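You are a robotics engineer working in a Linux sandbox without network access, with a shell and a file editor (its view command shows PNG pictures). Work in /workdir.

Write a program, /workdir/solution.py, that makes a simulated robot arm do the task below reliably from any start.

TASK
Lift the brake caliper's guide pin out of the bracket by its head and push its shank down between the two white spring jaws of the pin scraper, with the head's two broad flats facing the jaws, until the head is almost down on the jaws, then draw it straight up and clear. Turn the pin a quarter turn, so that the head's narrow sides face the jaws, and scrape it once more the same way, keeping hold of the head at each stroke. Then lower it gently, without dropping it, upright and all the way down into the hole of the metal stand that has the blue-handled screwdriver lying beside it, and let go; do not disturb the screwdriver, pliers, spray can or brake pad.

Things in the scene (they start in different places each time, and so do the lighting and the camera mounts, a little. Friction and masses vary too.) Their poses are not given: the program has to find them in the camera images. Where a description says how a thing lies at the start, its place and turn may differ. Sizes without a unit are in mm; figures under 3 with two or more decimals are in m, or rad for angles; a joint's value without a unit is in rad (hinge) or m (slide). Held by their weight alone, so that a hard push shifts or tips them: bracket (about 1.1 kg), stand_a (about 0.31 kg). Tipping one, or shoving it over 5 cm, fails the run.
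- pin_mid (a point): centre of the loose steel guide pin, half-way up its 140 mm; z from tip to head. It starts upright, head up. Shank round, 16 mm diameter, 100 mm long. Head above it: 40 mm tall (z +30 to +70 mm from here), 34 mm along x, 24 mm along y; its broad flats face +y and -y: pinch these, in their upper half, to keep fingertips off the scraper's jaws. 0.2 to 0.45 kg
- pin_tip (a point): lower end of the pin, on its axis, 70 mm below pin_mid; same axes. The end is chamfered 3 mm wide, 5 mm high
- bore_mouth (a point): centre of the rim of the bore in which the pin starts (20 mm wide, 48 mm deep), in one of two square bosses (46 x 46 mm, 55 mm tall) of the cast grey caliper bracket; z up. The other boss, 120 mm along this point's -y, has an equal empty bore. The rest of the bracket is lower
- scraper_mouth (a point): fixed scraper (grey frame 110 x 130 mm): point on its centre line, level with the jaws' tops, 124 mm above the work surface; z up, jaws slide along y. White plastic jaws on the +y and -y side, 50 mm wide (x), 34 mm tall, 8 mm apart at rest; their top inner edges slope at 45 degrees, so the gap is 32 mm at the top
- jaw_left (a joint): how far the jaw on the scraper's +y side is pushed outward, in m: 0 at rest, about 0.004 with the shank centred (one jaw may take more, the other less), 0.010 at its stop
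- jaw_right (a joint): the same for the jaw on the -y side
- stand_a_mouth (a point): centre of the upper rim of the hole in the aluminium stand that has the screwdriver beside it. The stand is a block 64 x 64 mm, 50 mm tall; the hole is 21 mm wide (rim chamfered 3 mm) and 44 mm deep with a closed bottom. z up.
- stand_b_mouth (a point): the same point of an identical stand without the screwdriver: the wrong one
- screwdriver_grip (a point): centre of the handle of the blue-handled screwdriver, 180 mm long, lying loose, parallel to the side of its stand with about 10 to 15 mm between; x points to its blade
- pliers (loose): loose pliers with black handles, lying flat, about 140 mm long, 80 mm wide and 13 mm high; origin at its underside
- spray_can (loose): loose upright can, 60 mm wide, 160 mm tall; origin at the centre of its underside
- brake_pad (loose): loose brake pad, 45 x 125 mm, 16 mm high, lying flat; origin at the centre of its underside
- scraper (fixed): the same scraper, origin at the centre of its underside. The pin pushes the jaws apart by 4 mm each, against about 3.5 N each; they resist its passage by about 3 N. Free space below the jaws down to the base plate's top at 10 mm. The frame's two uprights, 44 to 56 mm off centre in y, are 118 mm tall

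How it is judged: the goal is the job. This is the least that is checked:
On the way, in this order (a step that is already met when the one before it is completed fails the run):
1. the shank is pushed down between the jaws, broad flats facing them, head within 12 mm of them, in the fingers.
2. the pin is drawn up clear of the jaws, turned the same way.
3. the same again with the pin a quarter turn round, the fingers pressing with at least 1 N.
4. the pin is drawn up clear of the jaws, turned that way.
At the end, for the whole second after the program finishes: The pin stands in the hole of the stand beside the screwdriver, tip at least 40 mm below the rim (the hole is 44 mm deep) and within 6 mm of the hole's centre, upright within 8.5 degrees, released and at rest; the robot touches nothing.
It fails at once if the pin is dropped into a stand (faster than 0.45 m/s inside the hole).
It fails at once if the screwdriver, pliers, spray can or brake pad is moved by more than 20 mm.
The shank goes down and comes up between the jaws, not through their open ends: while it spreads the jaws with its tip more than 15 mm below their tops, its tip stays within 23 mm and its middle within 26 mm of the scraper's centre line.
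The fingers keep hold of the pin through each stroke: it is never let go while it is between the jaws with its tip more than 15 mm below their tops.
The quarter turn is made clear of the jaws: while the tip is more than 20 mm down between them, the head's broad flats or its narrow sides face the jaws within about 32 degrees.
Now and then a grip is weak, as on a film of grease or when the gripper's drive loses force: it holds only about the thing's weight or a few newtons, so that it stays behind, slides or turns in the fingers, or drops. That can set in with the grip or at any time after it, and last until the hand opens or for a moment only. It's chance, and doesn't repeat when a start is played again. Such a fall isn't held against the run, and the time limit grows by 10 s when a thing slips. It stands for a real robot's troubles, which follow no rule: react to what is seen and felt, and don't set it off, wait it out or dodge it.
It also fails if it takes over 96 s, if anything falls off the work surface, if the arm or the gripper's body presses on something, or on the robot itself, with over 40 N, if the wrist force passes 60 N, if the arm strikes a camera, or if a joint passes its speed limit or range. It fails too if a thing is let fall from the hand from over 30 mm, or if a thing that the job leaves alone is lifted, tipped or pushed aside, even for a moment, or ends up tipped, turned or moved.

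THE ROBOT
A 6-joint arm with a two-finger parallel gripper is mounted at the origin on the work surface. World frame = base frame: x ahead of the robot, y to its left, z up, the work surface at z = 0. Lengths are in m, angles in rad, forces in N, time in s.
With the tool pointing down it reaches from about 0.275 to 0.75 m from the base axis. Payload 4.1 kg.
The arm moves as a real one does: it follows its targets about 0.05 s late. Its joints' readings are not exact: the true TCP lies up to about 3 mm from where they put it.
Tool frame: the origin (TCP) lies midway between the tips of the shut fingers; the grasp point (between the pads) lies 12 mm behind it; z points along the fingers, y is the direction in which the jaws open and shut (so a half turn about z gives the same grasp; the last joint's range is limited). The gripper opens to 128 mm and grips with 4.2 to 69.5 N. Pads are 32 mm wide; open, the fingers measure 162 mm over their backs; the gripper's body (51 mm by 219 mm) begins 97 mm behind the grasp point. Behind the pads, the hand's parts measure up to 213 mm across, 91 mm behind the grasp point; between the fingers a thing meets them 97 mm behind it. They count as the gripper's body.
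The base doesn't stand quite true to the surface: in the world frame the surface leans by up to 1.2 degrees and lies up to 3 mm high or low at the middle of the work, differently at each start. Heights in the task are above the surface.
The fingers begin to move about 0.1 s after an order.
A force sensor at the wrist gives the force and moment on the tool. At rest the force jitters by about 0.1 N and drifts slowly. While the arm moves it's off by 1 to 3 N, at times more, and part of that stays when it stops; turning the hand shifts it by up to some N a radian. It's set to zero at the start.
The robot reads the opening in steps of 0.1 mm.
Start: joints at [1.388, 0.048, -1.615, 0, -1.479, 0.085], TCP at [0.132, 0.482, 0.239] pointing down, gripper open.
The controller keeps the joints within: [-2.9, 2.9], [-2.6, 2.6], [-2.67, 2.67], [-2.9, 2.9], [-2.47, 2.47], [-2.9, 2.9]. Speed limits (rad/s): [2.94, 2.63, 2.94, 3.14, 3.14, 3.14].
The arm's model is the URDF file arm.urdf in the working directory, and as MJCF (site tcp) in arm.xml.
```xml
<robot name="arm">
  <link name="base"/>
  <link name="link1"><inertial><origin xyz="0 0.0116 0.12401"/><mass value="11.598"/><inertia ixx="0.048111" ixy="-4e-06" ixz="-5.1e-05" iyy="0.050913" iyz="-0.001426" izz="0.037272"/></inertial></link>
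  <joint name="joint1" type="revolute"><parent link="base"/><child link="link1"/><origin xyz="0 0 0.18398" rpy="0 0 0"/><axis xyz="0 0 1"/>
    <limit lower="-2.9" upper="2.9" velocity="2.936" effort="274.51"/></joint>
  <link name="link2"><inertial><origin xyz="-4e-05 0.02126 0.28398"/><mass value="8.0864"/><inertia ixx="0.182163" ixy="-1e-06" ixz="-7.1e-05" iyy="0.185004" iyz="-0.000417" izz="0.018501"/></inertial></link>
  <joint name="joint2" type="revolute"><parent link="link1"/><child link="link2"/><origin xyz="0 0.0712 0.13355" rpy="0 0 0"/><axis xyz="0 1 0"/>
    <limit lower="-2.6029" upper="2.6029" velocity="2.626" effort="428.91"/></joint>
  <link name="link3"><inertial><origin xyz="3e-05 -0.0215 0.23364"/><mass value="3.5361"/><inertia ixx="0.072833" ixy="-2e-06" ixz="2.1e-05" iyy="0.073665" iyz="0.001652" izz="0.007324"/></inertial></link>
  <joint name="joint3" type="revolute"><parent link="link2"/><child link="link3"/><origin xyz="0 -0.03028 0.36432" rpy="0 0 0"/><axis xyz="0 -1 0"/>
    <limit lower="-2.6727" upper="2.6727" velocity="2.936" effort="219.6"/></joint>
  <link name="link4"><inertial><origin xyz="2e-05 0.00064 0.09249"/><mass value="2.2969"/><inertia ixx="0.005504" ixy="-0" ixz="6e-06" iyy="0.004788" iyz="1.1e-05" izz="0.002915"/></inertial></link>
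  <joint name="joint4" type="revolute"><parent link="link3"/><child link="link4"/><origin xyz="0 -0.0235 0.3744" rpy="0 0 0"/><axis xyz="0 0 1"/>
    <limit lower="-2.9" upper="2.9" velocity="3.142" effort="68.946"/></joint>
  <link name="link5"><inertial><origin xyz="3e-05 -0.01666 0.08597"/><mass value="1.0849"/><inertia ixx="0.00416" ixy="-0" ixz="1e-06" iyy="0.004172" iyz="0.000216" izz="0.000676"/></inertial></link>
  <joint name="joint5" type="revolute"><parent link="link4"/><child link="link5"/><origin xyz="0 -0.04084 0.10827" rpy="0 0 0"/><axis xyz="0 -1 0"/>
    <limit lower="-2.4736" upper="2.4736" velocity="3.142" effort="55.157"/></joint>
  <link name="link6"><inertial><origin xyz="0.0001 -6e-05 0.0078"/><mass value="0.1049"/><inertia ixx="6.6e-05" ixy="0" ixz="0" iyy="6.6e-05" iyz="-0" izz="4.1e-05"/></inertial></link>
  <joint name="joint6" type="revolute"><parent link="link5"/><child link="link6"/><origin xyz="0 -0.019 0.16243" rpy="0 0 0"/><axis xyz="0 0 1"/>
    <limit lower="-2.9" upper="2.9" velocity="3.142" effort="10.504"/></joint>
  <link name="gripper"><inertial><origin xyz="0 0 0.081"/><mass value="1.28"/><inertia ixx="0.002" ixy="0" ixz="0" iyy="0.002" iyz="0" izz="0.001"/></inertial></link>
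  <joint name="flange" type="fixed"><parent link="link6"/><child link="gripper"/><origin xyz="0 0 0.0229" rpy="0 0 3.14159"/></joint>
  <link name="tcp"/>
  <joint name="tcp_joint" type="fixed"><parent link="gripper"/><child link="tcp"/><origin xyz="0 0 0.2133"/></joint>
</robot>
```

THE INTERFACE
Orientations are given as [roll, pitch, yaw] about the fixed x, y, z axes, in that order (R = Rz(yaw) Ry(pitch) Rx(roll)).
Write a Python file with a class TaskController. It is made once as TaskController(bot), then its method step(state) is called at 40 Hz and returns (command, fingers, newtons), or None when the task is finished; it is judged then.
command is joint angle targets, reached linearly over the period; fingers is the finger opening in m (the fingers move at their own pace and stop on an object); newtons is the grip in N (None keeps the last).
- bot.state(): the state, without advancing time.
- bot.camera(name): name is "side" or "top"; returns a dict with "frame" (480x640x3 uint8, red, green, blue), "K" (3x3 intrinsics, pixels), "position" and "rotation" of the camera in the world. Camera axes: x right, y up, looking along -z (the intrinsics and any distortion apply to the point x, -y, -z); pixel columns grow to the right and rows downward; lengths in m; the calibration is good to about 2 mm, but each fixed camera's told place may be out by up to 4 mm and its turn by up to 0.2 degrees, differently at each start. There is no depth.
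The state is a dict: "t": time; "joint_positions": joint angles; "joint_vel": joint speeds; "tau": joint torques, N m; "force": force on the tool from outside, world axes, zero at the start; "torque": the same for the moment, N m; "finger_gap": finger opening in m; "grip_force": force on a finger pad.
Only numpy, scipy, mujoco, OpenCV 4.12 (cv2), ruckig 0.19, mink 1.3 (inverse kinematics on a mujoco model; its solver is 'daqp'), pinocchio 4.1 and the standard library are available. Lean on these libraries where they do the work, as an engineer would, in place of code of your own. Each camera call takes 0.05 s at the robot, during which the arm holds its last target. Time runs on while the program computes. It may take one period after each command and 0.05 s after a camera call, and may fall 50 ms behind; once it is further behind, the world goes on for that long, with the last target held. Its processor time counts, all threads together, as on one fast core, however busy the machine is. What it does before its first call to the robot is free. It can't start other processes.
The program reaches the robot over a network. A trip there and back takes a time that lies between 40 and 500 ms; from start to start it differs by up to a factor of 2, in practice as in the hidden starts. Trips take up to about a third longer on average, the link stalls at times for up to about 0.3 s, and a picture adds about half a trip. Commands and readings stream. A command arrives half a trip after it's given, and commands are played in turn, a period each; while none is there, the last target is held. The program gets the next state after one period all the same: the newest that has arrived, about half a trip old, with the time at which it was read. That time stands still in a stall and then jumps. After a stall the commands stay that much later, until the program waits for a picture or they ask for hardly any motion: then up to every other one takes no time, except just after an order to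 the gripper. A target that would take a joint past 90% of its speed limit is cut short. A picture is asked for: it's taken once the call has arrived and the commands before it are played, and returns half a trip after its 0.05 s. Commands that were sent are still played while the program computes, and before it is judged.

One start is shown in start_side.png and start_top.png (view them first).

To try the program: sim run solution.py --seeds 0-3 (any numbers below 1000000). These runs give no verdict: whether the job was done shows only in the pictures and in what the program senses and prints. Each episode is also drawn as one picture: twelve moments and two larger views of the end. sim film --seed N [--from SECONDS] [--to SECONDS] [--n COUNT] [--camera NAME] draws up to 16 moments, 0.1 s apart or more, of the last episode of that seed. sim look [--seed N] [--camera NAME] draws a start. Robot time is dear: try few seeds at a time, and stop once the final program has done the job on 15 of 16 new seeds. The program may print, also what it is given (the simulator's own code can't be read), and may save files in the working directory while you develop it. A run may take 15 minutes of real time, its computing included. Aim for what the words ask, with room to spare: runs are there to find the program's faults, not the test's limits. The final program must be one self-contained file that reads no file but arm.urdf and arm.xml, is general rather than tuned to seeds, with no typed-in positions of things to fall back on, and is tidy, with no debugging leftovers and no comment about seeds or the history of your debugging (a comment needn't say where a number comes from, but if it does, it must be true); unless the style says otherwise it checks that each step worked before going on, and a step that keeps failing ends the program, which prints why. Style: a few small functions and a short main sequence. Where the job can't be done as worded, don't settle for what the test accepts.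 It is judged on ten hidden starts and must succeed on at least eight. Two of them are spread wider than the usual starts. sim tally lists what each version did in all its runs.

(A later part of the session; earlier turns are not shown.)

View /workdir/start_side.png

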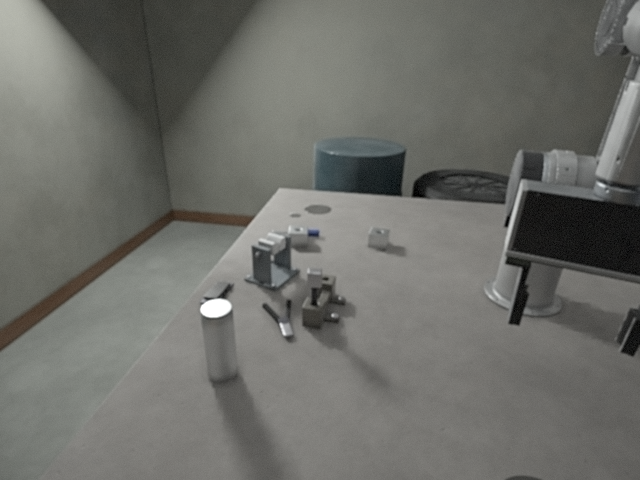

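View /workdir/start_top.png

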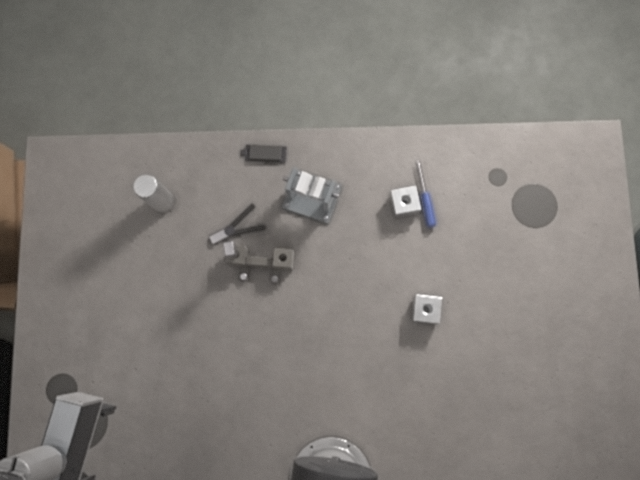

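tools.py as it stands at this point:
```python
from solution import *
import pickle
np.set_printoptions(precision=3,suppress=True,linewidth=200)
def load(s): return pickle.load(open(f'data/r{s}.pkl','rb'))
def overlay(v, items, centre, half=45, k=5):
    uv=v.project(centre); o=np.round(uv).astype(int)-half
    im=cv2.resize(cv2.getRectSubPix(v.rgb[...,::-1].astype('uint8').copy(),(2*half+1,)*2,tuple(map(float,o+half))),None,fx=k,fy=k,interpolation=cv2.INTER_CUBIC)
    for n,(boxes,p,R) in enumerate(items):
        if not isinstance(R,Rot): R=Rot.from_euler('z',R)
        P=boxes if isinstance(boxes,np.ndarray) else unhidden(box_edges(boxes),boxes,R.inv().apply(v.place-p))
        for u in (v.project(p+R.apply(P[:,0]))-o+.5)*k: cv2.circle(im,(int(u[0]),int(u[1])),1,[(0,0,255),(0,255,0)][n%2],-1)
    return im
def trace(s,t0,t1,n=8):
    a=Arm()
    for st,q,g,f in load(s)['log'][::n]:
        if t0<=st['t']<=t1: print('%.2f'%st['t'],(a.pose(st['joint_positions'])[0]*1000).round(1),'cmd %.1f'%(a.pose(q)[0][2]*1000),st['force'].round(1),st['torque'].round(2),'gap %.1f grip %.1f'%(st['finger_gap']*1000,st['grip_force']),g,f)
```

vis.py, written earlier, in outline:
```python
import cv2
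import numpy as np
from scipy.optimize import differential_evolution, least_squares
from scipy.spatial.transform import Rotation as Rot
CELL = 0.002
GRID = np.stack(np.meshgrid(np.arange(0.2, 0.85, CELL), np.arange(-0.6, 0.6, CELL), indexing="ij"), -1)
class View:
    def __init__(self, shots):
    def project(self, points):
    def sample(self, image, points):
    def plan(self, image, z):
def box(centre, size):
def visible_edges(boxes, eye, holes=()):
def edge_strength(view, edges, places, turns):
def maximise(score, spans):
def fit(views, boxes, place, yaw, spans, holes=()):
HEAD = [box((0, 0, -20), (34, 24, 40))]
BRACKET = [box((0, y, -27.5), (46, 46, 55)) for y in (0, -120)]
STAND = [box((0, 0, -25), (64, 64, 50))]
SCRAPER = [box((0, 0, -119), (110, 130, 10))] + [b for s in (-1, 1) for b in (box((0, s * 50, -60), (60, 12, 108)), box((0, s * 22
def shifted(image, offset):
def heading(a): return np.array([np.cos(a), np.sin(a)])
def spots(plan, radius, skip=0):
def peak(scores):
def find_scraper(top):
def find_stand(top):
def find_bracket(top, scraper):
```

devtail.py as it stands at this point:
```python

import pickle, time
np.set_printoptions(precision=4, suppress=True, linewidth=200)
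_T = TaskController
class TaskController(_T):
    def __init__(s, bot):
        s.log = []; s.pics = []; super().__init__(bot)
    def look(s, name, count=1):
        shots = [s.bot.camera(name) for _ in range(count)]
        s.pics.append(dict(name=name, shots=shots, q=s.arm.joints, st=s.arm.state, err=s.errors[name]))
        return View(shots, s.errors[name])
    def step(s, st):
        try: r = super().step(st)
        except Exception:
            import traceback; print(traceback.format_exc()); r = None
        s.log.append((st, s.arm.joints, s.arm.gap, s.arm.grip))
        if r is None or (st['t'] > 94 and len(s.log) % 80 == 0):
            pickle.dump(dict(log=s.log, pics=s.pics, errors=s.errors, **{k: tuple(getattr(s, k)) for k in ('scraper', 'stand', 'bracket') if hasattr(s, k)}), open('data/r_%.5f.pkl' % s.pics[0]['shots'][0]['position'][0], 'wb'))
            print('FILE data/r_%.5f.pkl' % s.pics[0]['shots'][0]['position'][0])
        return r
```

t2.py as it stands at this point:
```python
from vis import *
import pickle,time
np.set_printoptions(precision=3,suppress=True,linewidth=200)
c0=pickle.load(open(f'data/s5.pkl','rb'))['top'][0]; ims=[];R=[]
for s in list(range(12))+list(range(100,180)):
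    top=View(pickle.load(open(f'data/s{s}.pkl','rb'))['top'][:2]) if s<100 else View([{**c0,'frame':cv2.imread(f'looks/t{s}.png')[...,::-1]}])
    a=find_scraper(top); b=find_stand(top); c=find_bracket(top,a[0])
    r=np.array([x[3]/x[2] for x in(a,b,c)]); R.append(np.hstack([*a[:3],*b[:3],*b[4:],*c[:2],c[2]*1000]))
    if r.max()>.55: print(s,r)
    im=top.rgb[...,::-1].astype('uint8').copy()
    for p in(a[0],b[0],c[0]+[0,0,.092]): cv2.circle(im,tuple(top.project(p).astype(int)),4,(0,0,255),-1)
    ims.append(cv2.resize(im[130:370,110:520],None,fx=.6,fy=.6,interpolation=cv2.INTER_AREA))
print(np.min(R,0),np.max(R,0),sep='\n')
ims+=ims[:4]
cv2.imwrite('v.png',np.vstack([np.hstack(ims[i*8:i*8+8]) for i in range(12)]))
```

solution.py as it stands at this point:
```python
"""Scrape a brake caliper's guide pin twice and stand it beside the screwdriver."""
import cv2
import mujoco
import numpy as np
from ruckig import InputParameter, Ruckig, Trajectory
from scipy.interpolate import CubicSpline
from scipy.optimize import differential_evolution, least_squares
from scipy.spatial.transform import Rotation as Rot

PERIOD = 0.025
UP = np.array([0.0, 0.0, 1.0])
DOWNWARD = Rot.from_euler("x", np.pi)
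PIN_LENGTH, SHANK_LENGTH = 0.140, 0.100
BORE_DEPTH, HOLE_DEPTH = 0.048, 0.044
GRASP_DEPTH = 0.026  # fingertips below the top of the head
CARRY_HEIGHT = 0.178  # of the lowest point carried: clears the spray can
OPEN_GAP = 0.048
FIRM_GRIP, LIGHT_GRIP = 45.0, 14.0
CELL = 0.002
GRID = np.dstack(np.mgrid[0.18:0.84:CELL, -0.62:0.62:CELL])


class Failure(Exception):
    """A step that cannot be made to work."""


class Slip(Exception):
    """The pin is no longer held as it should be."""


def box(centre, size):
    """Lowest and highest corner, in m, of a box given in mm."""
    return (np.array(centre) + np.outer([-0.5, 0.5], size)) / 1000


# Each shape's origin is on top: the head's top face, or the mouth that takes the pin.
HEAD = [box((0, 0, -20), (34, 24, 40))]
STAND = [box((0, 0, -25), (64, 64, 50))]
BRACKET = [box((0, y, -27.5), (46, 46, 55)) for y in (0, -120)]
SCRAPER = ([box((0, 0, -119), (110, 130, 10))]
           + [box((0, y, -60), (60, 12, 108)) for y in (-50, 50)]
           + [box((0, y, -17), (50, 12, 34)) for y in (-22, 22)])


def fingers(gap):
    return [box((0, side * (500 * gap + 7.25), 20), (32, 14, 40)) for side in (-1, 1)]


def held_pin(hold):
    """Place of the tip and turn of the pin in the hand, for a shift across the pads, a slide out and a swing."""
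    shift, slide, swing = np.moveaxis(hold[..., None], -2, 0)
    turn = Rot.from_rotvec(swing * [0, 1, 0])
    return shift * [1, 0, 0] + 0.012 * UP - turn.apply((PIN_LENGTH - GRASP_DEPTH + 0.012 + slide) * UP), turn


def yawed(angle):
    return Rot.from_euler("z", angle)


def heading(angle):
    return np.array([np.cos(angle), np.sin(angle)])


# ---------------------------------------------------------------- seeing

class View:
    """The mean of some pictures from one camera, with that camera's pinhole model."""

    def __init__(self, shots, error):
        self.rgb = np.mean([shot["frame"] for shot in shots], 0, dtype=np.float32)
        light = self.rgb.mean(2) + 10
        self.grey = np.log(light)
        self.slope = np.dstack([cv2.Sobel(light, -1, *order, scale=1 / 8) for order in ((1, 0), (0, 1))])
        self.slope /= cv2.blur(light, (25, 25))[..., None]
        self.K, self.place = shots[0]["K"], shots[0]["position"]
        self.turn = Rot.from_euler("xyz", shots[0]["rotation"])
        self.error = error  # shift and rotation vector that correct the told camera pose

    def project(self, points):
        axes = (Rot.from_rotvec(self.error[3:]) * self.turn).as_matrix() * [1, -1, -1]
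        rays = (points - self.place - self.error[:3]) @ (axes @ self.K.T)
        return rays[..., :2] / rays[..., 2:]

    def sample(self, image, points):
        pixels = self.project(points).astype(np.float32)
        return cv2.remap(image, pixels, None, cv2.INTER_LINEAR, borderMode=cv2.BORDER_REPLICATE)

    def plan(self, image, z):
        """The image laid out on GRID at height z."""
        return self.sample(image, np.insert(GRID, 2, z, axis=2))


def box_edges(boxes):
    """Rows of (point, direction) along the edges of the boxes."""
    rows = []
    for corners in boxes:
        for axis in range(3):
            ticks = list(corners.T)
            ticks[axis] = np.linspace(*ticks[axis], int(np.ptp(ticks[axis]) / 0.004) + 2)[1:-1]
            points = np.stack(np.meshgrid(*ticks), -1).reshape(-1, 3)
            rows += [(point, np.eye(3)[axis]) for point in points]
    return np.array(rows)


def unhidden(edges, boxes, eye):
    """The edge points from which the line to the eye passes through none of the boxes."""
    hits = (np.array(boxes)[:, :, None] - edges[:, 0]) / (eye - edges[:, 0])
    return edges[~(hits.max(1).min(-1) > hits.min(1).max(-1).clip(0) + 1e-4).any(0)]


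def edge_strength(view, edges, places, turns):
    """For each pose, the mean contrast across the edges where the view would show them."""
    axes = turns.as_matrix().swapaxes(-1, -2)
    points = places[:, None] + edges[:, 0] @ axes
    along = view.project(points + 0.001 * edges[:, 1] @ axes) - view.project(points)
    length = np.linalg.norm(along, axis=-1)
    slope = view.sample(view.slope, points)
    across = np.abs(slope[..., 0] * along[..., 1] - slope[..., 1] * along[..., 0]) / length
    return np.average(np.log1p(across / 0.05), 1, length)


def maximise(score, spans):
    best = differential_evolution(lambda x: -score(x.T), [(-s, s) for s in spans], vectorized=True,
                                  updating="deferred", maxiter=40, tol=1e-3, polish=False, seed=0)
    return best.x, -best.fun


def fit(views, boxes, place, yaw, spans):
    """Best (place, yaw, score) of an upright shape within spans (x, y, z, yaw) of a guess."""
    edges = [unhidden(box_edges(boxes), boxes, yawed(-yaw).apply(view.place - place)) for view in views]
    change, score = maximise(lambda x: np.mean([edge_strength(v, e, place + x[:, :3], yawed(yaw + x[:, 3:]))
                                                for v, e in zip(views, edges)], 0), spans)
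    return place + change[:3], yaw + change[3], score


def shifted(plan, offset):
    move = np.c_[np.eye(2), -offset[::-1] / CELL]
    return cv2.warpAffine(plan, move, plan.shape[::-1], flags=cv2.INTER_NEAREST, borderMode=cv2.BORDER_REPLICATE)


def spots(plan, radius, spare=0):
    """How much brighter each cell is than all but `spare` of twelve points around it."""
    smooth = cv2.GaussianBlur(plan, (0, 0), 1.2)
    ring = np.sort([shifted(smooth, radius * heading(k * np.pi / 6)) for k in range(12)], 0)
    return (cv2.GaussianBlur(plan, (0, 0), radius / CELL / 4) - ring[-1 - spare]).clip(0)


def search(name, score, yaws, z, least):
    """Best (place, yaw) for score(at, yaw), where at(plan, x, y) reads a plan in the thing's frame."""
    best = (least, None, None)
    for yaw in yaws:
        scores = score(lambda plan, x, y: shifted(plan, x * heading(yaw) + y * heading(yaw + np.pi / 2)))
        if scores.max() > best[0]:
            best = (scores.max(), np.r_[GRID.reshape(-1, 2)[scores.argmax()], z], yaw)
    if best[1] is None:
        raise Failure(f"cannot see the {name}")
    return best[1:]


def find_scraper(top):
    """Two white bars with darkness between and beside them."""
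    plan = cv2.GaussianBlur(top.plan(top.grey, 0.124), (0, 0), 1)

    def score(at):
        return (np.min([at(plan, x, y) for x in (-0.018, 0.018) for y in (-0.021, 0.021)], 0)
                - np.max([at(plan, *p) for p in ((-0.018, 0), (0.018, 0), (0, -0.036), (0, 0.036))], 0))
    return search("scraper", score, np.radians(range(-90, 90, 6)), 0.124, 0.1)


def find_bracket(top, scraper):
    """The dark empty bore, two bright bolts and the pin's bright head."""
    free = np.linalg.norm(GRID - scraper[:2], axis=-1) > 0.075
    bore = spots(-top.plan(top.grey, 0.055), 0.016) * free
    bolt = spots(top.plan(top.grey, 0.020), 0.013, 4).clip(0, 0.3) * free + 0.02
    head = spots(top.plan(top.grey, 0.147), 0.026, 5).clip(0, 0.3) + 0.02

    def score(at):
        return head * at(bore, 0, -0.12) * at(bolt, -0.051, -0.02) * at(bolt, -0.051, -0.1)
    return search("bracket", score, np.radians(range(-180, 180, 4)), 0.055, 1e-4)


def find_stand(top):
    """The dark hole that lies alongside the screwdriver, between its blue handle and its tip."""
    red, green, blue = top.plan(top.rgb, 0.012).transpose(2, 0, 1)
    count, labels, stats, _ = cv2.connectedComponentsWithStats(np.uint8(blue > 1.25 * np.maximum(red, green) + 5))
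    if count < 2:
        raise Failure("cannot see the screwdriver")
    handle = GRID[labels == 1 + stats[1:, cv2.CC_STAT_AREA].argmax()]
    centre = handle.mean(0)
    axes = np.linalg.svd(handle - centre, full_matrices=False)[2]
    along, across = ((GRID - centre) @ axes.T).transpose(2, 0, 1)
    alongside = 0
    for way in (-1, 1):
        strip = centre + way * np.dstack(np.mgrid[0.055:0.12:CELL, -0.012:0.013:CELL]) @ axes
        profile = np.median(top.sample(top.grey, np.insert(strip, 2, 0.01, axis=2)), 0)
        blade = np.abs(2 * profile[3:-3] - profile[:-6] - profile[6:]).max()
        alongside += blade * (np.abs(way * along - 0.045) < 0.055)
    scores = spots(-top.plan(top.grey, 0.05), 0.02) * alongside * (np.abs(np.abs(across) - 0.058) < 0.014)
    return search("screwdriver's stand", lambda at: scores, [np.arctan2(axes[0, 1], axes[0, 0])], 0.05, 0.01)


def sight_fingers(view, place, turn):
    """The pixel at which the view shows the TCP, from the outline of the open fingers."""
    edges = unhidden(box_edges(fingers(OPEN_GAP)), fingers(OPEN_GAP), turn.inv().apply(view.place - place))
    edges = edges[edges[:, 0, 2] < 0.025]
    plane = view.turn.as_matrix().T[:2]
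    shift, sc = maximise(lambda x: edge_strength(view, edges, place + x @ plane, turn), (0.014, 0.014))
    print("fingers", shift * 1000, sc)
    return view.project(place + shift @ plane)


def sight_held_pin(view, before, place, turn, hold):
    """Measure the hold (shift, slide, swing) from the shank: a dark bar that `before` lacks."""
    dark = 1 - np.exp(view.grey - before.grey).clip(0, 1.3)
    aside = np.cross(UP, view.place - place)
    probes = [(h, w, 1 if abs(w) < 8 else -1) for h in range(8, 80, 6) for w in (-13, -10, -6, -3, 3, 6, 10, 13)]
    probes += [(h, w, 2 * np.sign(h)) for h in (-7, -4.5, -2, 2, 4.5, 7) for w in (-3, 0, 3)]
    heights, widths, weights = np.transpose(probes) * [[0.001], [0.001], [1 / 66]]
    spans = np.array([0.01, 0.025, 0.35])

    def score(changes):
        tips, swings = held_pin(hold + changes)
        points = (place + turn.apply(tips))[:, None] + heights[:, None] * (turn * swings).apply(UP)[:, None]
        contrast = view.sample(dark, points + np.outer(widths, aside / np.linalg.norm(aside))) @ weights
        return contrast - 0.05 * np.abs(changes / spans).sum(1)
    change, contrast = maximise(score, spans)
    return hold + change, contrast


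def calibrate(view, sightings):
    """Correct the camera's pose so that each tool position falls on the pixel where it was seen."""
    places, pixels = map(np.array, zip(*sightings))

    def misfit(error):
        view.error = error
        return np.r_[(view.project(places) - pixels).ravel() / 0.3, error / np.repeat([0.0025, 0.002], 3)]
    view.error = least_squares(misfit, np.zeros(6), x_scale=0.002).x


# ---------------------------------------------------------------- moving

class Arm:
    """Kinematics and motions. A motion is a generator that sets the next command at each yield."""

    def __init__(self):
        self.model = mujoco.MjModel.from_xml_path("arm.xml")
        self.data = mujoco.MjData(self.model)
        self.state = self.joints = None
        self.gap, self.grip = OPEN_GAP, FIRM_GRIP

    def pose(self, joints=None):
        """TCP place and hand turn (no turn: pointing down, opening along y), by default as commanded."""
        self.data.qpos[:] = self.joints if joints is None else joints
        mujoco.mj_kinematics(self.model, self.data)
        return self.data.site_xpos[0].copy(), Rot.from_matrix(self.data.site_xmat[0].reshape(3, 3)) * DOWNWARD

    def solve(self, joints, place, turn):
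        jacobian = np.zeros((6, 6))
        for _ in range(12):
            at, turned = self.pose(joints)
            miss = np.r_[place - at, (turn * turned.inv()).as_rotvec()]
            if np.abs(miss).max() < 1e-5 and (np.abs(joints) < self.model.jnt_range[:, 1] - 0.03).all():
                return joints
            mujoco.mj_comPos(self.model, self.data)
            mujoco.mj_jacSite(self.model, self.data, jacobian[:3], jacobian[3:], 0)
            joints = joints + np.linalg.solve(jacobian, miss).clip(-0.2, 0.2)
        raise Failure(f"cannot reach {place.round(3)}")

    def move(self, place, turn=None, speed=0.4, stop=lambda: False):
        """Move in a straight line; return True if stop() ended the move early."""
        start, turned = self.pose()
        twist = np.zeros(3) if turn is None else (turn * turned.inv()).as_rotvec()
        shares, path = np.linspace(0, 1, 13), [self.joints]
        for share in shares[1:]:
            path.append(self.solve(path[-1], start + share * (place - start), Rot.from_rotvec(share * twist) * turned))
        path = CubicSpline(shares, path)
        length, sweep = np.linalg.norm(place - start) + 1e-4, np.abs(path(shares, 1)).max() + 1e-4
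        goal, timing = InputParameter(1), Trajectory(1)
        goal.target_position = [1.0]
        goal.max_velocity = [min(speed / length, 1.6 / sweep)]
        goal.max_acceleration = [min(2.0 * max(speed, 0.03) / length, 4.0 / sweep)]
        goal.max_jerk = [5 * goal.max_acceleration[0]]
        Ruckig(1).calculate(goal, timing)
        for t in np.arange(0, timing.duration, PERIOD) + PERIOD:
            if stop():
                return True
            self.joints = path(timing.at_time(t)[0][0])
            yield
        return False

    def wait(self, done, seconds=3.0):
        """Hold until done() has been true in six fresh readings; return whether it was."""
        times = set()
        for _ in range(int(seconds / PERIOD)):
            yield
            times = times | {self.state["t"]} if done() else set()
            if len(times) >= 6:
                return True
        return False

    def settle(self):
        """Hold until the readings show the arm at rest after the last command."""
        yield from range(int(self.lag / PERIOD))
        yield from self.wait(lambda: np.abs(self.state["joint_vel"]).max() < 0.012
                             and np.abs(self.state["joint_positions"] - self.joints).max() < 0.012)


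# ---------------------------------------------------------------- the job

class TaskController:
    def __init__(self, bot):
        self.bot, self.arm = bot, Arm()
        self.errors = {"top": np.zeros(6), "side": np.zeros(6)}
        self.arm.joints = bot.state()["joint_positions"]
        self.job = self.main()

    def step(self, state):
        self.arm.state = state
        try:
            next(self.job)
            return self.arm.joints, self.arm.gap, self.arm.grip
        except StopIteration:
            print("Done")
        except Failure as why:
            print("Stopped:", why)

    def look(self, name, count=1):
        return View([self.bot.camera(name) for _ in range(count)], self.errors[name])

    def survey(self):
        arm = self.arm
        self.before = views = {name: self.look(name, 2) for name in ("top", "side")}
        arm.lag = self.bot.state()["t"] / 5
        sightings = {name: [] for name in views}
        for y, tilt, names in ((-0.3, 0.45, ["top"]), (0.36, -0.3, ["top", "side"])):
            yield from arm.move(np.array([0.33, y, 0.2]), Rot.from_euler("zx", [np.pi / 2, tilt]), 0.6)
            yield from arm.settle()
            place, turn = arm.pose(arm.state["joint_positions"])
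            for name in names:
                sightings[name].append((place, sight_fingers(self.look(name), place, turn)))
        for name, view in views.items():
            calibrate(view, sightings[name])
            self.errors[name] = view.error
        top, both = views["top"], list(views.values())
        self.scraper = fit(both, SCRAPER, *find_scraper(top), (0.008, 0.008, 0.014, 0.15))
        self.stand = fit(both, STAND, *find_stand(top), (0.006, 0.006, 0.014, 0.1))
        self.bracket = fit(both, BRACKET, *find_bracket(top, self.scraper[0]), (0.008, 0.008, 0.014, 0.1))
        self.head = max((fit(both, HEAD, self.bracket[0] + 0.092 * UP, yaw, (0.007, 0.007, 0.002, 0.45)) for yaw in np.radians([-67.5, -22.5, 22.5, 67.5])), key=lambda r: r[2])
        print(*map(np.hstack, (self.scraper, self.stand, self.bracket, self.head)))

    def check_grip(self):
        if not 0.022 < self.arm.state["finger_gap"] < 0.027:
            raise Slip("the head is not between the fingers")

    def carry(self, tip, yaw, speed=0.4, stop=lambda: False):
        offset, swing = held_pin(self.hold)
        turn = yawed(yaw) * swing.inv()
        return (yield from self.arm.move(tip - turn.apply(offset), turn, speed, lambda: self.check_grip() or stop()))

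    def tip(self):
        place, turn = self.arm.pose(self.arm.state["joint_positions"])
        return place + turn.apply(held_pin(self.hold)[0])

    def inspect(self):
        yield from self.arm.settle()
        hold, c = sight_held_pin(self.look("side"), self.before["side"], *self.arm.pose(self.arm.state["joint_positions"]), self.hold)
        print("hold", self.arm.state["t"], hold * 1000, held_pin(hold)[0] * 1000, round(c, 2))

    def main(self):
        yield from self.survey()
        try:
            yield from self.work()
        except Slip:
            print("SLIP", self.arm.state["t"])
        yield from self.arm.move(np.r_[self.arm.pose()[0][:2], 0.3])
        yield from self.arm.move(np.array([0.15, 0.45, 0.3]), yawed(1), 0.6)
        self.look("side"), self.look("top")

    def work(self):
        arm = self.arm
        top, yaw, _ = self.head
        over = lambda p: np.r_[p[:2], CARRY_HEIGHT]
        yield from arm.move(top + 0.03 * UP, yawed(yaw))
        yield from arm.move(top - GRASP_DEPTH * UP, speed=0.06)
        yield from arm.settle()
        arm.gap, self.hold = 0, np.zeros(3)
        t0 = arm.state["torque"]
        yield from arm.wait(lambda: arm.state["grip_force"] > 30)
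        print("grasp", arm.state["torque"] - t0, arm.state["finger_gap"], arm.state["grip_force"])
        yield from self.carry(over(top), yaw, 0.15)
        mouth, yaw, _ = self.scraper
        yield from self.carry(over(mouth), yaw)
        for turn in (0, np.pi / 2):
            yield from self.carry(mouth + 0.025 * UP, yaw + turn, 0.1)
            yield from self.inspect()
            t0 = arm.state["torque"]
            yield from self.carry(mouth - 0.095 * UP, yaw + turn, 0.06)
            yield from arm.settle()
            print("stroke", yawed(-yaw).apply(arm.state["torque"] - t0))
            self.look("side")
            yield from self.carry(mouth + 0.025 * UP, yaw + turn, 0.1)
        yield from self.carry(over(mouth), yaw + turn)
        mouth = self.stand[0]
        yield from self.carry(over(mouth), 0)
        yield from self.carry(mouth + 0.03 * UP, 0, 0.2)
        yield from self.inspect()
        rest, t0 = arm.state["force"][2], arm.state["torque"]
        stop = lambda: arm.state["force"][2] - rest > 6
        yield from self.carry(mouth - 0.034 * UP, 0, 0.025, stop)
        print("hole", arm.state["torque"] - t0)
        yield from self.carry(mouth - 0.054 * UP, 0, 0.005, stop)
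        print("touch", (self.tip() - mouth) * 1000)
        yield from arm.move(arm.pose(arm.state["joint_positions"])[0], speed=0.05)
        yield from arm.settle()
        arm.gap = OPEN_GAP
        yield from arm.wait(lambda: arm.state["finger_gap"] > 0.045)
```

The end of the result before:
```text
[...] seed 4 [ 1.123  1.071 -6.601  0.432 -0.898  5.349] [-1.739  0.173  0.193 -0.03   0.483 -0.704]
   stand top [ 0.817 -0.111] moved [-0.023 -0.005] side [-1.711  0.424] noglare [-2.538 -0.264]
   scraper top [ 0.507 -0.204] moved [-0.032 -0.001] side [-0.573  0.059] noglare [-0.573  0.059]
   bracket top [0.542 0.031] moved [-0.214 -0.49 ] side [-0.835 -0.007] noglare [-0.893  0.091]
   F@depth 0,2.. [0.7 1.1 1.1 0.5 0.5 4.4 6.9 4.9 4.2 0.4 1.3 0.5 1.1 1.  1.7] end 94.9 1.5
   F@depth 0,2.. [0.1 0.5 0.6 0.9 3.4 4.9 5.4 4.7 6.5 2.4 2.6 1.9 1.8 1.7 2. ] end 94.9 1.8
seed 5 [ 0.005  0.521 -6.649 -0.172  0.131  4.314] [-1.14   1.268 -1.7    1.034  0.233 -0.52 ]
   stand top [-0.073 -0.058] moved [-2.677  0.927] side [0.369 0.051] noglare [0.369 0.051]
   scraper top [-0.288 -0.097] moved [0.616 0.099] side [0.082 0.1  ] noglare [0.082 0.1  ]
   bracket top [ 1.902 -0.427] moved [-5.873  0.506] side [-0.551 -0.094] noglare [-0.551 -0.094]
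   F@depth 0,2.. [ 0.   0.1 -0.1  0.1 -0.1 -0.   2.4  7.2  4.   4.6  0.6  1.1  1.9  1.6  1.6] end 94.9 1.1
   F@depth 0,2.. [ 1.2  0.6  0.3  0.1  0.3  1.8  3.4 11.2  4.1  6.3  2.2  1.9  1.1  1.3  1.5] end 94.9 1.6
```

```bash
cd /workdir; cp solution.py old1.py; python3 - <<'E'
s=open('solution.py').read()
def sub(a,b,new):
    global s
    i=s.index(a); j=s.index(b,i) if b else len(s); s=s[:i]+new+s[j:]
sub('"""Scrape','import cv2','''"""Scrape a brake caliper's guide pin twice and stand it beside the screwdriver.

Things are found roughly in the top picture, then fitted as boxes to the edges in both pictures,
after the cameras have been calibrated on the robot's own fingertips. Motions are generators
that set the next command at each yield.
"""
from collections import namedtuple

''')
sub('PERIOD =','# ------','''PERIOD = 0.025
ATTEMPTS = 4
UP = np.array([0.0, 0.0, 1.0])
DOWNWARD = Rot.from_euler("x", np.pi)
PIN_LENGTH = 0.140
JAW_HEIGHT, BOSS_HEIGHT, STAND_HEIGHT = 0.124, 0.055, 0.050
BORE_DEPTH, HOLE_DEPTH = 0.048, 0.044
PAD_CENTRE = 0.012  # behind the TCP
GRASP_HEIGHT = 0.126  # of the pad centre above the pin's tip
STROKE_DEPTH = 0.095  # leaves the head 5 mm above the jaws
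HOVER = 0.028  # of the tip above a mouth
CARRY_HEIGHT = 0.178  # of the tip: clears the spray can
OPEN_GAP, WIDE_GAP = 0.048, 0.064
FIRM_GRIP, LIGHT_GRIP = 50.0, 18.0
CELL = 0.002
GRID = np.dstack(np.mgrid[0.18:0.84:CELL, -0.62:0.62:CELL])  # the area searched

Pose = namedtuple("Pose", "place turn score")


class Failure(Exception):
    """The job cannot go on."""


class Mishap(Exception):
    """A step went wrong and should be tried again with a fresh grip."""


def box(centre, size):
    """Lowest and highest corner, in m, of a box given in mm."""
    return (np.array(centre) + np.outer([-0.5, 0.5], size)) / 1000


# Origins: the pin's tip, the TCP, and otherwise the mouth that takes the pin.
PIN = [box((0, 0, 120), (34, 24, 40))]  # outline() adds the round shank
FINGERTIPS = [box((0, side * (500 * OPEN_GAP + 7.5), 20), (32, 14, 40)) for side in (-1, 1)]
STAND = [box((0, 0, -25), (64, 64, 50))]
BRACKET = [box((0, y, -27.5), (46, 46, 55)) for y in (0, -120)]
SCRAPER = ([box((0, 0, -119), (110, 130, 10))]
           + [box((0, y, -60), (60, 12, 108)) for y in (-50, 50)]
           + [box((0, y, -17), (50, 12, 34)) for y in (-22, 22)])


def yawed(angle):
    return Rot.from_euler("z", angle)


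def heading(angle):
    return np.array([np.cos(angle), np.sin(angle)])


def bearing(turn, axis=0):
    """Direction of one of a frame's axes as a line seen from above, within a quarter turn of x."""
    x, y, _ = turn.as_matrix()[:, axis]
    return (np.arctan2(y, x) + np.pi / 2) % np.pi - np.pi / 2


def held_pin(hold):
    """Tip and turn of the pin in the hand. A hold is (shift across the pads, slide out of them, swing)."""
    shift, slide, swing = np.moveaxis(hold[..., None], -2, 0)
    turn = Rot.from_rotvec(swing * [0, 1, 0])
    return shift * [1, 0, 0] + PAD_CENTRE * UP - turn.apply((GRASP_HEIGHT + slide) * UP), turn


''')
sub('def box_edges','def edge_strength','''def outline(view, shape, place, turn):
    """Rows of (point, direction), in the shape's frame, along the edges that the view can see."""
    eye, rows = turn.inv().apply(view.place - place), []
    for corners in shape:
        for axis in range(3):
            ticks = list(corners.T)
            ticks[axis] = np.linspace(*ticks[axis], int(np.ptp(ticks[axis]) / 0.004) + 2)[1:-1]
            rows += [(point, np.eye(3)[axis]) for point in np.stack(np.meshgrid(*ticks), -1).reshape(-1, 3)]
    if shape is PIN:
        flank = 0.008 * np.cross(UP, eye) / np.linalg.norm(eye[:2])
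        rows += [(z * UP + side * flank, UP) for z in np.arange(0.005, 0.1, 0.004) for side in (-1, 1)]
    edges = np.array(rows)
    hits = (np.array(shape)[:, :, None] - edges[:, 0]) / (eye - edges[:, 0])
    return edges[~(hits.max(1).min(-1) > hits.min(1).max(-1).clip(0) + 1e-4).any(0)]


''')
sub('def fit(','def shifted','''def fit(views, shape, place, yaw, shifts, turns=(0, 0, 0.15), lie=Rot.identity()):
    """The Pose that best explains the edges, within shifts and turns along the axes of a yawed guess."""
    outlines = [outline(view, shape, place, yawed(yaw) * lie) for view in views]

    def moved(change):
        return place + yawed(yaw).apply(change[..., :3]), yawed(yaw) * Rot.from_rotvec(change[..., 3:]) * lie

    def score(changes):
        return np.mean([edge_strength(view, edges, *moved(changes)) for view, edges in zip(views, outlines)], 0)
    change, strength = maximise(score, [*shifts, *turns])
    return Pose(*moved(change), strength)


def fit_standing_pin(views, tip, yaw, shifts, leans):
    """Fit a pin that is about upright, with its head turned any way."""
    return max((fit(views, PIN, tip, yaw, shifts, (*leans, 0.45), yawed(k * np.pi / 4)) for k in range(4)),
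               key=lambda pose: pose.score)


''')
s=s.replace("top.grey, 0.124)","top.grey, JAW_HEIGHT)").replace(", 0.124, 0.1)",", JAW_HEIGHT, 0.1)").replace("top.grey, 0.055)","top.grey, BOSS_HEIGHT)").replace(", 0.055, 1e-4)",", BOSS_HEIGHT, 1e-4)").replace("top.grey, 0.05)","top.grey, STAND_HEIGHT)").replace("])], 0.05, 0.01)","])], STAND_HEIGHT, 0.01)")
sub('def sight_fingers','def calibrate','''def find_lying_pin(views, level):
    """Fit a pin to the likeliest pair of long parallel edges, whichever way round and side up it lies."""
    plan = cv2.GaussianBlur(views[0].plan(np.linalg.norm(views[0].slope, axis=2), level), (0, 0), 1).clip(0, 0.1)

    def score(at):
        return sum(np.minimum(at(plan, x, -0.008), at(plan, x, 0.008)) for x in np.linspace(-0.04, 0.04, 7))
    middle, yaw = search("pin", score, np.radians(range(0, 180, 5)), level + 0.008, 0.1)
    return max((fit(views, PIN, middle - 0.05 * np.r_[heading(way), 0], way, (0.025, 0.012, 0.005), (0, 0.06, 0.15),
                    Rot.from_euler("zy", [roll, 1.5])) for way in (yaw, yaw + np.pi) for roll in (0, np.pi / 2)),
               key=lambda pose: pose.score)


def sight_fingers(view, place, turn):
    """The pixel at which the view shows the TCP, from the outline of the open fingers."""
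    edges = outline(view, FINGERTIPS, place, turn)
    edges = edges[edges[:, 0, 2] < 0.025]
    plane = view.turn.as_matrix().T[:2]
    shift, strength = maximise(lambda x: edge_strength(view, edges, place + x @ plane, turn), (0.016, 0.016))
    if strength < 0.7:
        raise Failure("cannot see the fingers to calibrate a camera")
    return view.project(place + shift @ plane)


def sight_held_pin(view, before, place, turn, hold):
    """Measure the hold from the shank: a dark bar that the picture from before lacks."""
    dark = 1 - np.exp(view.grey - before.grey).clip(0, 1.3)
    aside = np.cross(UP, view.place - place) / np.linalg.norm((view.place - place)[:2])
    probes = [(h, w, 1 if abs(w) < 8 else -1) for h in range(8, 80, 6) for w in (-13, -10, -6, -3, 3, 6, 10, 13)]
    probes += [(h, w, 2 * np.sign(h)) for h in (-7, -4.5, -2, 2, 4.5, 7) for w in (-3, 0, 3)]
    heights, widths, weights = np.transpose(probes) * [[0.001], [0.001], [0.015]]
    face_on = abs(turn.apply([1, 0, 0]) @ aside) > 0.6  # otherwise only the slide shows
    spans = (0.01 * face_on, 0.06, 0.4 * face_on)

    def score(changes):
        tips, swings = held_pin(hold + changes)
        points = (place + turn.apply(tips))[:, None] + heights[:, None] * (turn * swings).apply(UP)[:, None]
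        return view.sample(dark, points + np.outer(widths, aside)) @ weights - np.abs(changes) @ [2, 1, 0.2]
    change, contrast = maximise(score, spans)
    if contrast < 0.04:
        raise Mishap("the pin cannot be seen in the fingers")
    return hold + change


''')
s=s.replace('''updating="deferred", maxiter=40, tol=1e-3, polish=False, seed=0)''','''updating="deferred", popsize=20, maxiter=45, tol=1e-3, polish=False, seed=0)''')
s=s.replace('''        return self.sample(image, np.insert(GRID, 2, z, axis=2))
''','''        return self.sample(image, np.insert(GRID, 2, z, axis=2))

    def keep_new_edges(self, before):
        change, size = (np.linalg.norm(s, axis=2, keepdims=True) for s in (self.slope - before.slope, self.slope))
        self.slope *= (change / (size + 0.005)).clip(0, 1) ** 2
''')
s=s.replace("each tool position falls","each known place falls")
s=s.replace('"""Kinematics and motions. A motion is a generator that sets the next command at each yield."""','"""Kinematics, the current command and the latest readings."""')
s=s.replace("self.state = self.joints = None","self.state = self.joints = self.lag = None")
s=s.replace('''    def solve(self''','''    def measured(self):
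        return self.pose(self.state["joint_positions"])

    def solve(self''')
sub('    def move(self','        goal, timing','''    def line(self, place, turn):
        """Joint angles, over 0..1, along the straight line from the commanded pose."""
        start, turned = self.pose()
        twist = (turn * turned.inv()).as_rotvec()
        shares, path = np.linspace(0, 1, 17), [self.joints]
        for share in shares[1:]:
            path.append(self.solve(path[-1], start + share * (place - start), Rot.from_rotvec(share * twist) * turned))
        return CubicSpline(shares, path)

    def move(self, place, turn, speed=0.5, stop=lambda: False):
        """Move in a straight line; return True if stop() ended the move early."""
        path = self.line(place, turn)
        length, sweep = np.linalg.norm(place - self.pose()[0]) + 1e-4, np.abs(path(path.x, 1)).max() + 1e-4
''')
s=s.replace('''    def wait(self''','''    def rise(self, z, speed=0.3):
        place, turn = self.pose()
        yield from self.move(np.r_[place[:2], max(z, place[2])], turn, speed)

    def pushed(self, newtons):
        """A test for whether the upward force on the tool has since grown by that much."""
        rest = self.state["force"][2]
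        return lambda: self.state["force"][2] - rest > newtons

    def wait(self''')
s=s.replace('''< 0.012)

''','''< 0.012)

    def open(self, gap):
        self.gap = gap
        if not (yield from self.wait(lambda: self.state["finger_gap"] > gap - 0.003)):
            raise Failure("the fingers do not open")

''')
sub('class TaskController',None,'''class TaskController:
    def __init__(self, bot):
        self.bot, self.arm = bot, Arm()
        self.arm.joints = bot.state()["joint_positions"]
        self.home = self.arm.pose()
        self.errors = {"top": np.zeros(6), "side": np.zeros(6)}
        self.before = self.scraper = self.stand = self.bracket = self.first_pin = None
        self.hold = None
        self.job = self.main()

    def step(self, state):
        self.arm.state = state
        try:
            next(self.job)
            return self.arm.joints, self.arm.gap, self.arm.grip
        except StopIteration:
            print("Done: the pin is scraped and in its stand")
        except Failure as why:
            print("Stopped:", why)
        return None

    def main(self):
        yield from self.survey()
        yaw = bearing(self.scraper.turn)
        yield from self.attempt("lifting the pin", self.lift_out)
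        yield from self.attempt("the first stroke", self.scrape, yaw)
        yield from self.attempt("the second stroke", self.scrape, yaw - np.copysign(np.pi / 2, yaw))
        yield from self.attempt("standing the pin", self.set_down)

    def attempt(self, name, action, *args):
        for count in range(ATTEMPTS):
            try:
                if count:
                    yield from self.recover()
                return (yield from action(*args))
            except Mishap as why:
                print(f"{self.arm.state['t']:.1f} s, {name}: {why}")
        raise Failure(f"{name} keeps failing")

    def look(self, name, count=1):
        return View([self.bot.camera(name) for _ in range(count)], self.errors[name])

    def survey(self):
        """Photograph the scene, show the fingertips to the cameras, and locate everything."""
        arm = self.arm
        self.before = top, side = self.look("top", 2), self.look("side", 2)
        arm.lag = self.bot.state()["t"] / 5  # the four pictures took over five round trips
        sightings = {"top": [], "side": []}
        for y, tilt, names in ((-0.3, 0.45, ["top"]), (0.36, -0.3, ["top", "side"])):
            yield from arm.move(np.array([0.33, y, 0.2]), Rot.from_euler("zx", [np.pi / 2, tilt]))
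            yield from arm.settle()
            place, turn = arm.measured()
            for name in names:
                sightings[name].append((place, sight_fingers(self.look(name), place, turn)))
        calibrate(top, sightings["top"])
        calibrate(side, sightings["side"])
        self.scraper = mouth, turn, _ = fit(self.before, SCRAPER, *find_scraper(top), (0.01, 0.01, 0.014))
        seen = fit([side], SCRAPER, mouth, 0, (0.006, 0, 0), (0, 0, 0), turn).place
        calibrate(side, sightings["side"] + [(mouth, side.project(seen))])
        self.errors = {"top": top.error, "side": side.error}
        rough, yaw = find_stand(top)
        self.stand = fit(self.before, STAND, rough + (mouth[2] - JAW_HEIGHT) * UP, yaw, (0.008, 0.008, 0.005))
        self.bracket = fit(self.before, BRACKET, *find_bracket(top, mouth), (0.01, 0.01, 0.014))
        self.first_pin = self.pin_in_bore(self.before, 0.02)

    def pin_in_bore(self, views, lean):
        return fit_standing_pin(views, self.bracket.place - BORE_DEPTH * UP, 0, (0.005, 0.005, 0.002), (lean, lean))

    def find_pin(self):
        """Locate the loose pin: in the bracket, in the scraper, in the stand or lying on the surface."""
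        views = self.look("top", 2), self.look("side", 2)
        pin = self.pin_in_bore(views, 0.1)
        if pin.score > 0.85 * self.first_pin.score:
            return pin
        for view, before in zip(views, self.before):
            view.keep_new_edges(before)
        mouth, turn, _ = self.scraper
        pin = max(fit_standing_pin(views, mouth - 0.075 * UP, bearing(turn), (0.025, 0.002, 0.04), (0.02, 0.3)),
                  fit_standing_pin(views, self.stand.place - HOLE_DEPTH * UP, 0, (0.004, 0.004, 0.008), (0.14, 0.14)),
                  find_lying_pin(views, mouth[2] - JAW_HEIGHT), key=lambda pose: pose.score)
        if pin.score < 0.4:
            raise Failure("cannot find the pin")
        return pin

    def carry(self, tip, yaw, speed=0.4, stop=lambda: False):
        """Move the held pin, upright, until its tip is at the given place or stop() is true."""
        def halt():
            if abs(self.arm.state["finger_gap"] - gap) > 0.004:
                raise Mishap("the head slipped out of the fingers")
            return stop()
        gap = max(self.arm.state["finger_gap"], 0.016)
        offset, swing = held_pin(self.hold)
        turn = yawed(yaw) * swing.inv()
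        return (yield from self.arm.move(tip - turn.apply(offset), turn, speed, halt))

    def tip(self):
        place, turn = self.arm.measured()
        return place + turn.apply(held_pin(self.hold)[0])

    def hover(self, mouth, yaw):
        """Bring the tip just above a mouth and measure how the pin sits in the fingers."""
        if np.linalg.norm((self.tip() - mouth)[:2]) > 0.04:
            yield from self.arm.rise(CARRY_HEIGHT + GRASP_HEIGHT - PAD_CENTRE)
            yield from self.carry(np.r_[mouth[:2], CARRY_HEIGHT], yaw)
        yield from self.carry(mouth + HOVER * UP, yaw, 0.12)
        yield from self.arm.settle()
        self.hold = sight_held_pin(self.look("side"), self.before[1], *self.arm.measured(), self.hold)

    def grasp(self, pads, turn, hold):
        """Come down on the head, close the fingers with their pads centred as given, and lift."""
        arm = self.arm
        place = pads - turn.apply(PAD_CENTRE * UP)
        yield from arm.move(np.r_[place[:2], max(place[2] + 0.06, CARRY_HEIGHT + 0.01)], turn)
        if (yield from arm.move(place, turn, 0.06, arm.pushed(8))):
            raise Mishap("the fingers met something on the way to the head")
        yield from arm.settle()
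        arm.gap, arm.grip = 0.0, FIRM_GRIP
        firm = yield from arm.wait(lambda: arm.state["grip_force"] > 0.7 * FIRM_GRIP, 2.0)
        if not firm or not 0.022 < arm.state["finger_gap"] < 0.036:
            raise Mishap("no firm grip on the head")
        self.hold = hold
        yield from arm.rise(place[2] + 0.055, 0.05)
        yield from arm.settle()
        if arm.state["finger_gap"] < 0.022:
            raise Mishap("the pin stayed behind")

    def grasp_standing(self, pin):
        """Pinch the broad flats, centred over the pin's foot so that closing rights a sideways lean."""
        turn = yawed(bearing(pin.turn))
        axis = (turn.inv() * pin.turn).apply(UP)
        pads = pin.place + turn.apply(GRASP_HEIGHT * np.r_[axis[0], axis[1].clip(-0.02, 0.02), axis[2]])
        yield from self.grasp(pads, turn, np.r_[0, 0, np.arcsin(axis[0])])

    def grasp_lying(self, pin):
        """Pinch the head with the hand leaning over it, so that the pin can then be held upright."""
        axis, level = pin.turn.apply(UP), yawed(bearing(pin.turn, 2))
        way = np.sign(level.inv().apply(axis)[0])
        pads = pin.place + (GRASP_HEIGHT - 0.002) * axis + 0.008 * UP
        for lean in (0.75, 0.55, 0.35):
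            turn = level * Rot.from_euler("y", way * lean)
            if self.arm.reaches(pads, turn) and self.clear(pads, turn):
                swing = np.arctan2(*turn.inv().apply(axis)[::2])
                return (yield from self.grasp(pads, turn, np.r_[0, 0, swing]))
        raise Failure("the pin has fallen where the hand cannot get at it")

    def clear(self, pads, turn):
        """Whether the open hand can come down to this pose without meeting a fixture."""
        hand = np.vstack([np.mgrid[-18:19:9, -50:51:10, -12:100:10].reshape(3, -1).T,
                          np.mgrid[-45:46:15, -115:116:23, 90:400:15].reshape(3, -1).T]) / 1000
        for shape, pose in ((SCRAPER, self.scraper), (BRACKET, self.bracket), (STAND, self.stand)):
            points = pose.turn.inv().apply(pads + turn.apply(hand) - pose.place)
            if any(((points > low - [0.005, 0.005, 1]) & (points < high + 0.005)).all(1).any() for low, high in shape):
                return False
        return True

    def lift_out(self):
        if self.hold is None:
            yield from self.grasp_standing(self.first_pin)
        if self.arm.state["finger_gap"] > 0.027:
            raise Mishap("the fingers are not on the broad flats")

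    def recover(self):
        """Get a fresh grip on the broad flats; a pin held in any other way is first stood in the stand."""
        arm = self.arm
        yield from arm.settle()
        for _ in range(ATTEMPTS):
            if self.hold is not None and arm.state["finger_gap"] > 0.012:
                yield from self.set_down()
            self.hold = None
            yield from arm.open(WIDE_GAP)
            yield from arm.rise(0.29)
            yield from arm.move(*self.home)
            pin = self.find_pin()
            yield from arm.rise(pin.place[2] + PIN_LENGTH + 0.04)
            standing = pin.turn.apply(UP)[2] > 0.7
            yield from (self.grasp_standing if standing else self.grasp_lying)(pin)
            if standing and arm.state["finger_gap"] < 0.027:
                return
        raise Failure("cannot get a grip on the broad flats")

    def scrape(self, yaw):
        """One stroke down between the jaws and up again."""
        mouth = self.scraper.place
        yield from self.hover(mouth, yaw)
        slide = self.hold[1]
        if not -0.01 < slide < 0.014 or abs(self.hold[2]) > 0.3:
            raise Mishap("the pin has moved too far in the fingers")
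        yield from self.carry(mouth + 0.015 * UP, yaw, 0.08)
        blocked = yield from self.carry(mouth - STROKE_DEPTH * UP, yaw, 0.05, self.arm.pushed(22))
        yield from self.arm.settle()
        yield from self.hover(mouth, yaw)
        if blocked or self.hold[1] < slide - 0.004:
            raise Mishap("the shank did not go all the way down")

    def set_down(self):
        """Lower the pin until the bottom of the stand's hole is felt, let go and withdraw."""
        arm = self.arm
        for offset in ((0, 0), (0, 0.006), (0, -0.006), (0.006, 0), (-0.006, 0)):
            mouth = self.stand.place + np.r_[offset, 0]
            yaw = 0
            yield from self.hover(mouth, yaw)
            arm.grip = LIGHT_GRIP  # the pin gives way if it meets the rim
            yield from self.carry(mouth + 0.012 * UP, yaw, 0.05)
            yield from arm.settle()
            on_rim, on_bottom = arm.pushed(10), arm.pushed(3)
            if not (yield from self.carry(mouth - 0.03 * UP, yaw, 0.02, on_rim)):
                break
        else:
            raise Failure("the pin does not go into the stand's hole")
        if not (yield from self.carry(mouth - (HOLE_DEPTH + 0.016) * UP, yaw, 0.006, on_bottom)):
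            raise Mishap("the bottom of the hole was not felt")
        yield from arm.move(*arm.measured(), 0.1)
        yield from arm.settle()
        yield from arm.open(WIDE_GAP)
        self.hold = None
        yield from arm.rise(0.22, 0.15)
''')
s=s.replace('''    def move(self, place, turn, speed''','''    def reaches(self, place, turn):
        try:
            self.line(place, turn)
        except Failure:
            return False
        return True

    def move(self, place, turn, speed''')
s=s.replace("level + 0.008, 0.1)","level + 0.008, 0)")
open('solution.py','w').write(s)

t=open('devtail.py').read()
t=t.replace('''        s.log.append(''','''        if FAULT and r is not None:
            if s.t0 is None and FAULT[0] in s.marks: s.t0 = s.marks[FAULT[0]] + FAULT[1]
            if s.t0 is not None and 0 < st['t'] - s.t0 < FAULT[2]: r = (r[0], FAULT[3], FAULT[4])
        s.log.append(''').replace("s.log = [];","s.marks = {}; s.t0 = None; s.log = [];")
t+='''    def attempt(s, name, *a):
        s.marks[len(s.marks)] = s.arm.state['t']
        if len(s.marks) == 1: print(*[np.r_[p.place, bearing(p.turn), p.score].round(3) for p in (s.scraper, s.stand, s.bracket, s.first_pin)])
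        yield from super().attempt(name, *a)
    def hover(s, *a):
        yield from super().hover(*a)
        print('hold %.1f' % s.arm.state['t'], (s.hold * 1000).round(1))
    def find_pin(s):
        p = super().find_pin(); print('found %.1f' % s.arm.state['t'], p.place, p.turn.apply(UP), bearing(p.turn), p.score); return p
'''
open('devtail.py','w').write(t)
E
cat > go.sh <<'E'
(cat solution.py; echo "FAULT=${FAULT:-None}"; cat devtail.py) > dev.py
for s in "$@"; do sim run dev.py --seeds $s > data/o$s.txt 2>&1; f=$(grep FILE data/o$s.txt | tail -1 | awk '{print $2}'); [ -n "$f" ] && mv $f data/r$s.pkl; grep -vE "FILE|^1 run|printed" data/o$s.txt; done
E
cat > t2.py <<'E'
from tools import *
c0=pickle.load(open(f'data/s5.pkl','rb'))['top'][0]; ims=[]
import vis
for s in list(range(12))+list(range(100,180)):
    sh=pickle.load(open(f'data/s{s}.pkl','rb'))['top'][:2] if s<100 else [{**c0,'frame':cv2.imread(f'looks/t{s}.png')[...,::-1]}]
    top=View(sh,np.zeros(6)); o=vis.View(sh)
    a=find_scraper(top); b=find_stand(top); c=find_bracket(top,a[0])
    for n,x,y in zip('abc',(a,b,c),(vis.find_scraper(o),vis.find_stand(o),vis.find_bracket(o,a[0]))):
        if np.abs(x[0]-y[0]).max()>.005 or (n!='b' and abs(x[1]-y[1])>.15): print(s,n,x,y[:2])
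E
python3 t2.py; bash go.sh 6 7 8
```

```text
0 c (array([0.55 , 0.252, 0.055]), np.float64(-0.5585053606381855)) (array([0.542, 0.256, 0.055]), np.float64(-0.4886921905584123))
1 a (array([0.684, 0.026, 0.124]), np.float64(0.0)) (array([0.678, 0.026, 0.124]), np.float64(0.0))
2 c (array([0.538, 0.26 , 0.055]), np.float64(-0.3490658503988659)) (array([0.544, 0.258, 0.055]), np.float64(-0.4188790204786391))
101 c (array([0.5  , 0.22 , 0.055]), np.float64(0.13962634015954636)) (array([0.506, 0.22 , 0.055]), np.float64(0.06981317007977318))
102 c (array([0.368, 0.234, 0.055]), np.float64(-0.3490658503988659)) (array([0.374, 0.23 , 0.055]), np.float64(-0.4188790204786391))
104 c (array([0.522, 0.282, 0.055]), np.float64(-0.3490658503988659)) (array([0.528, 0.278, 0.055]), np.float64(-0.4188790204786391))
106 b (array([ 0.63 , -0.208,  0.05 ]), np.float64(-0.15934417742523616)) (array([ 0.472, -0.28 ,  0.05 ]), np.float64(-0.15934417742523624))
126 a (array([ 0.57 , -0.306,  0.124]), np.float64(-1.2566370614359172)) (array([ 0.668, -0.004,  0.124]), np.float64(-0.3490658503988659))
143 a (array([ 0.344, -0.396,  0.124]), np.float64(-0.20943951023931956)) (array([ 0.638, -0.178,  0.124]), np.float64(0.17453292519943295))
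152 a (array([ 0.476, -0.244,  0.124]), np.float64(-0.3141592653589793)) (array([0.658, 0.024, 0.124]), np.float64(0.17453292519943295))
153 c (array([0.402, 0.276, 0.055]), np.float64(0.0)) (array([0.408, 0.274, 0.055]), np.float64(-0.06981317007977318))
157 c (array([0.55 , 0.396, 0.055]), np.float64(-0.20943951023931956)) (array([0.544, 0.396, 0.055]), np.float64(-0.13962634015954636))
162 a (array([ 0.68 , -0.128,  0.124]), np.float64(0.10471975511965978)) (array([ 0.674, -0.13 ,  0.124]), np.float64(0.17453292519943295))
172 a (array([ 0.464, -0.06 ,  0.124]), np.float64(0.0)) (array([ 0.466, -0.06 ,  0.124]), np.float64(-0.17453292519943295))
176 b (array([ 0.58 , -0.154,  0.05 ]), np.float64(0.1894852302418845)) (array([ 0.472, -0.308,  0.05 ]), np.float64(0.18948523024188468))
seed 6: ran (51.72 s, 1.31 s of it while the program computed)
  peaks (forces smoothed over 0.04 s; joint_speed as a share of its limit): {'wrist_N': 11.46, 'joint_speed': 0.54}
    [ 0.508 -0.021  0.121  0.306  0.991] [ 0.687 -0.151  0.048  0.138  1.249] [ 0.521  0.283  0.058 -0.124  0.85 ] [ 0.525  0.281  0.008 -0.294  1.055]
    hold 21.2 [-1.2 -2.6  3.1]
    hold 27.7 [-0.4 -1.6 -1.5]
    hold 29.9 [-0.4 -1.4 -1.5]
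    hold 36.3 [-0.4 -1.2 -1.5]
    hold 40.9 [-0.9 -1.9 -2.6]
    Done: the pin is scraped and in its stand
seed 6 drawn, picture: /workdir/pics/film_27_6.png
seed 7: ran (52.8 s, 1.35 s of it while the program computed)
  peaks (forces smoothed over 0.04 s; joint_speed as a share of its limit): {'wrist_N': 13.98, 'joint_speed': 0.54}
    [ 0.494  0.105  0.125 -0.169  1.028] [ 0.539 -0.252  0.046  0.002  1.125] [ 0.431  0.373  0.058 -0.218  0.901] [0.429 0.372 0.01  0.008 1.172]
    hold 21.3 [-0.3  0.2 -4.7]
    hold 27.9 [ -0.3   0.2 -12.9]
    hold 30.2 [ -0.3   0.3 -12.9]
    hold 36.7 [ -0.3   0.2 -12.9]
    hold 41.2 [ -2.1  -1.5 -13.2]
    Done: the pin is scraped and in its stand
seed 7 drawn, picture: /workdir/pics/film_28_7.png
seed 8: ran (52.81 s, 1.23 s of it while the program computed)
  peaks (forces smoothed over 0.04 s; joint_speed as a share of its limit): {'wrist_N': 23.07, 'joint_speed': 0.54}
    [ 0.564 -0.1    0.116 -0.18   1.055] [ 0.367 -0.256  0.047 -0.023  1.366] [ 0.541  0.223  0.052 -0.367  1.001] [ 0.54   0.22   0.004 -0.466  1.246]
    hold 21.9 [-0.5 -1.7 14.2]
    hold 28.5 [-0.5 -1.9 11.1]
    hold 30.8 [-0.5 -0.8 11.1]
    hold 37.3 [-0.5 -1.1 11.1]
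    hold 41.7 [-1.4 -2.1 12.6]
    Done: the pin is scraped and in its stand
seed 8 drawn, picture: /workdir/pics/film_29_8.png
```

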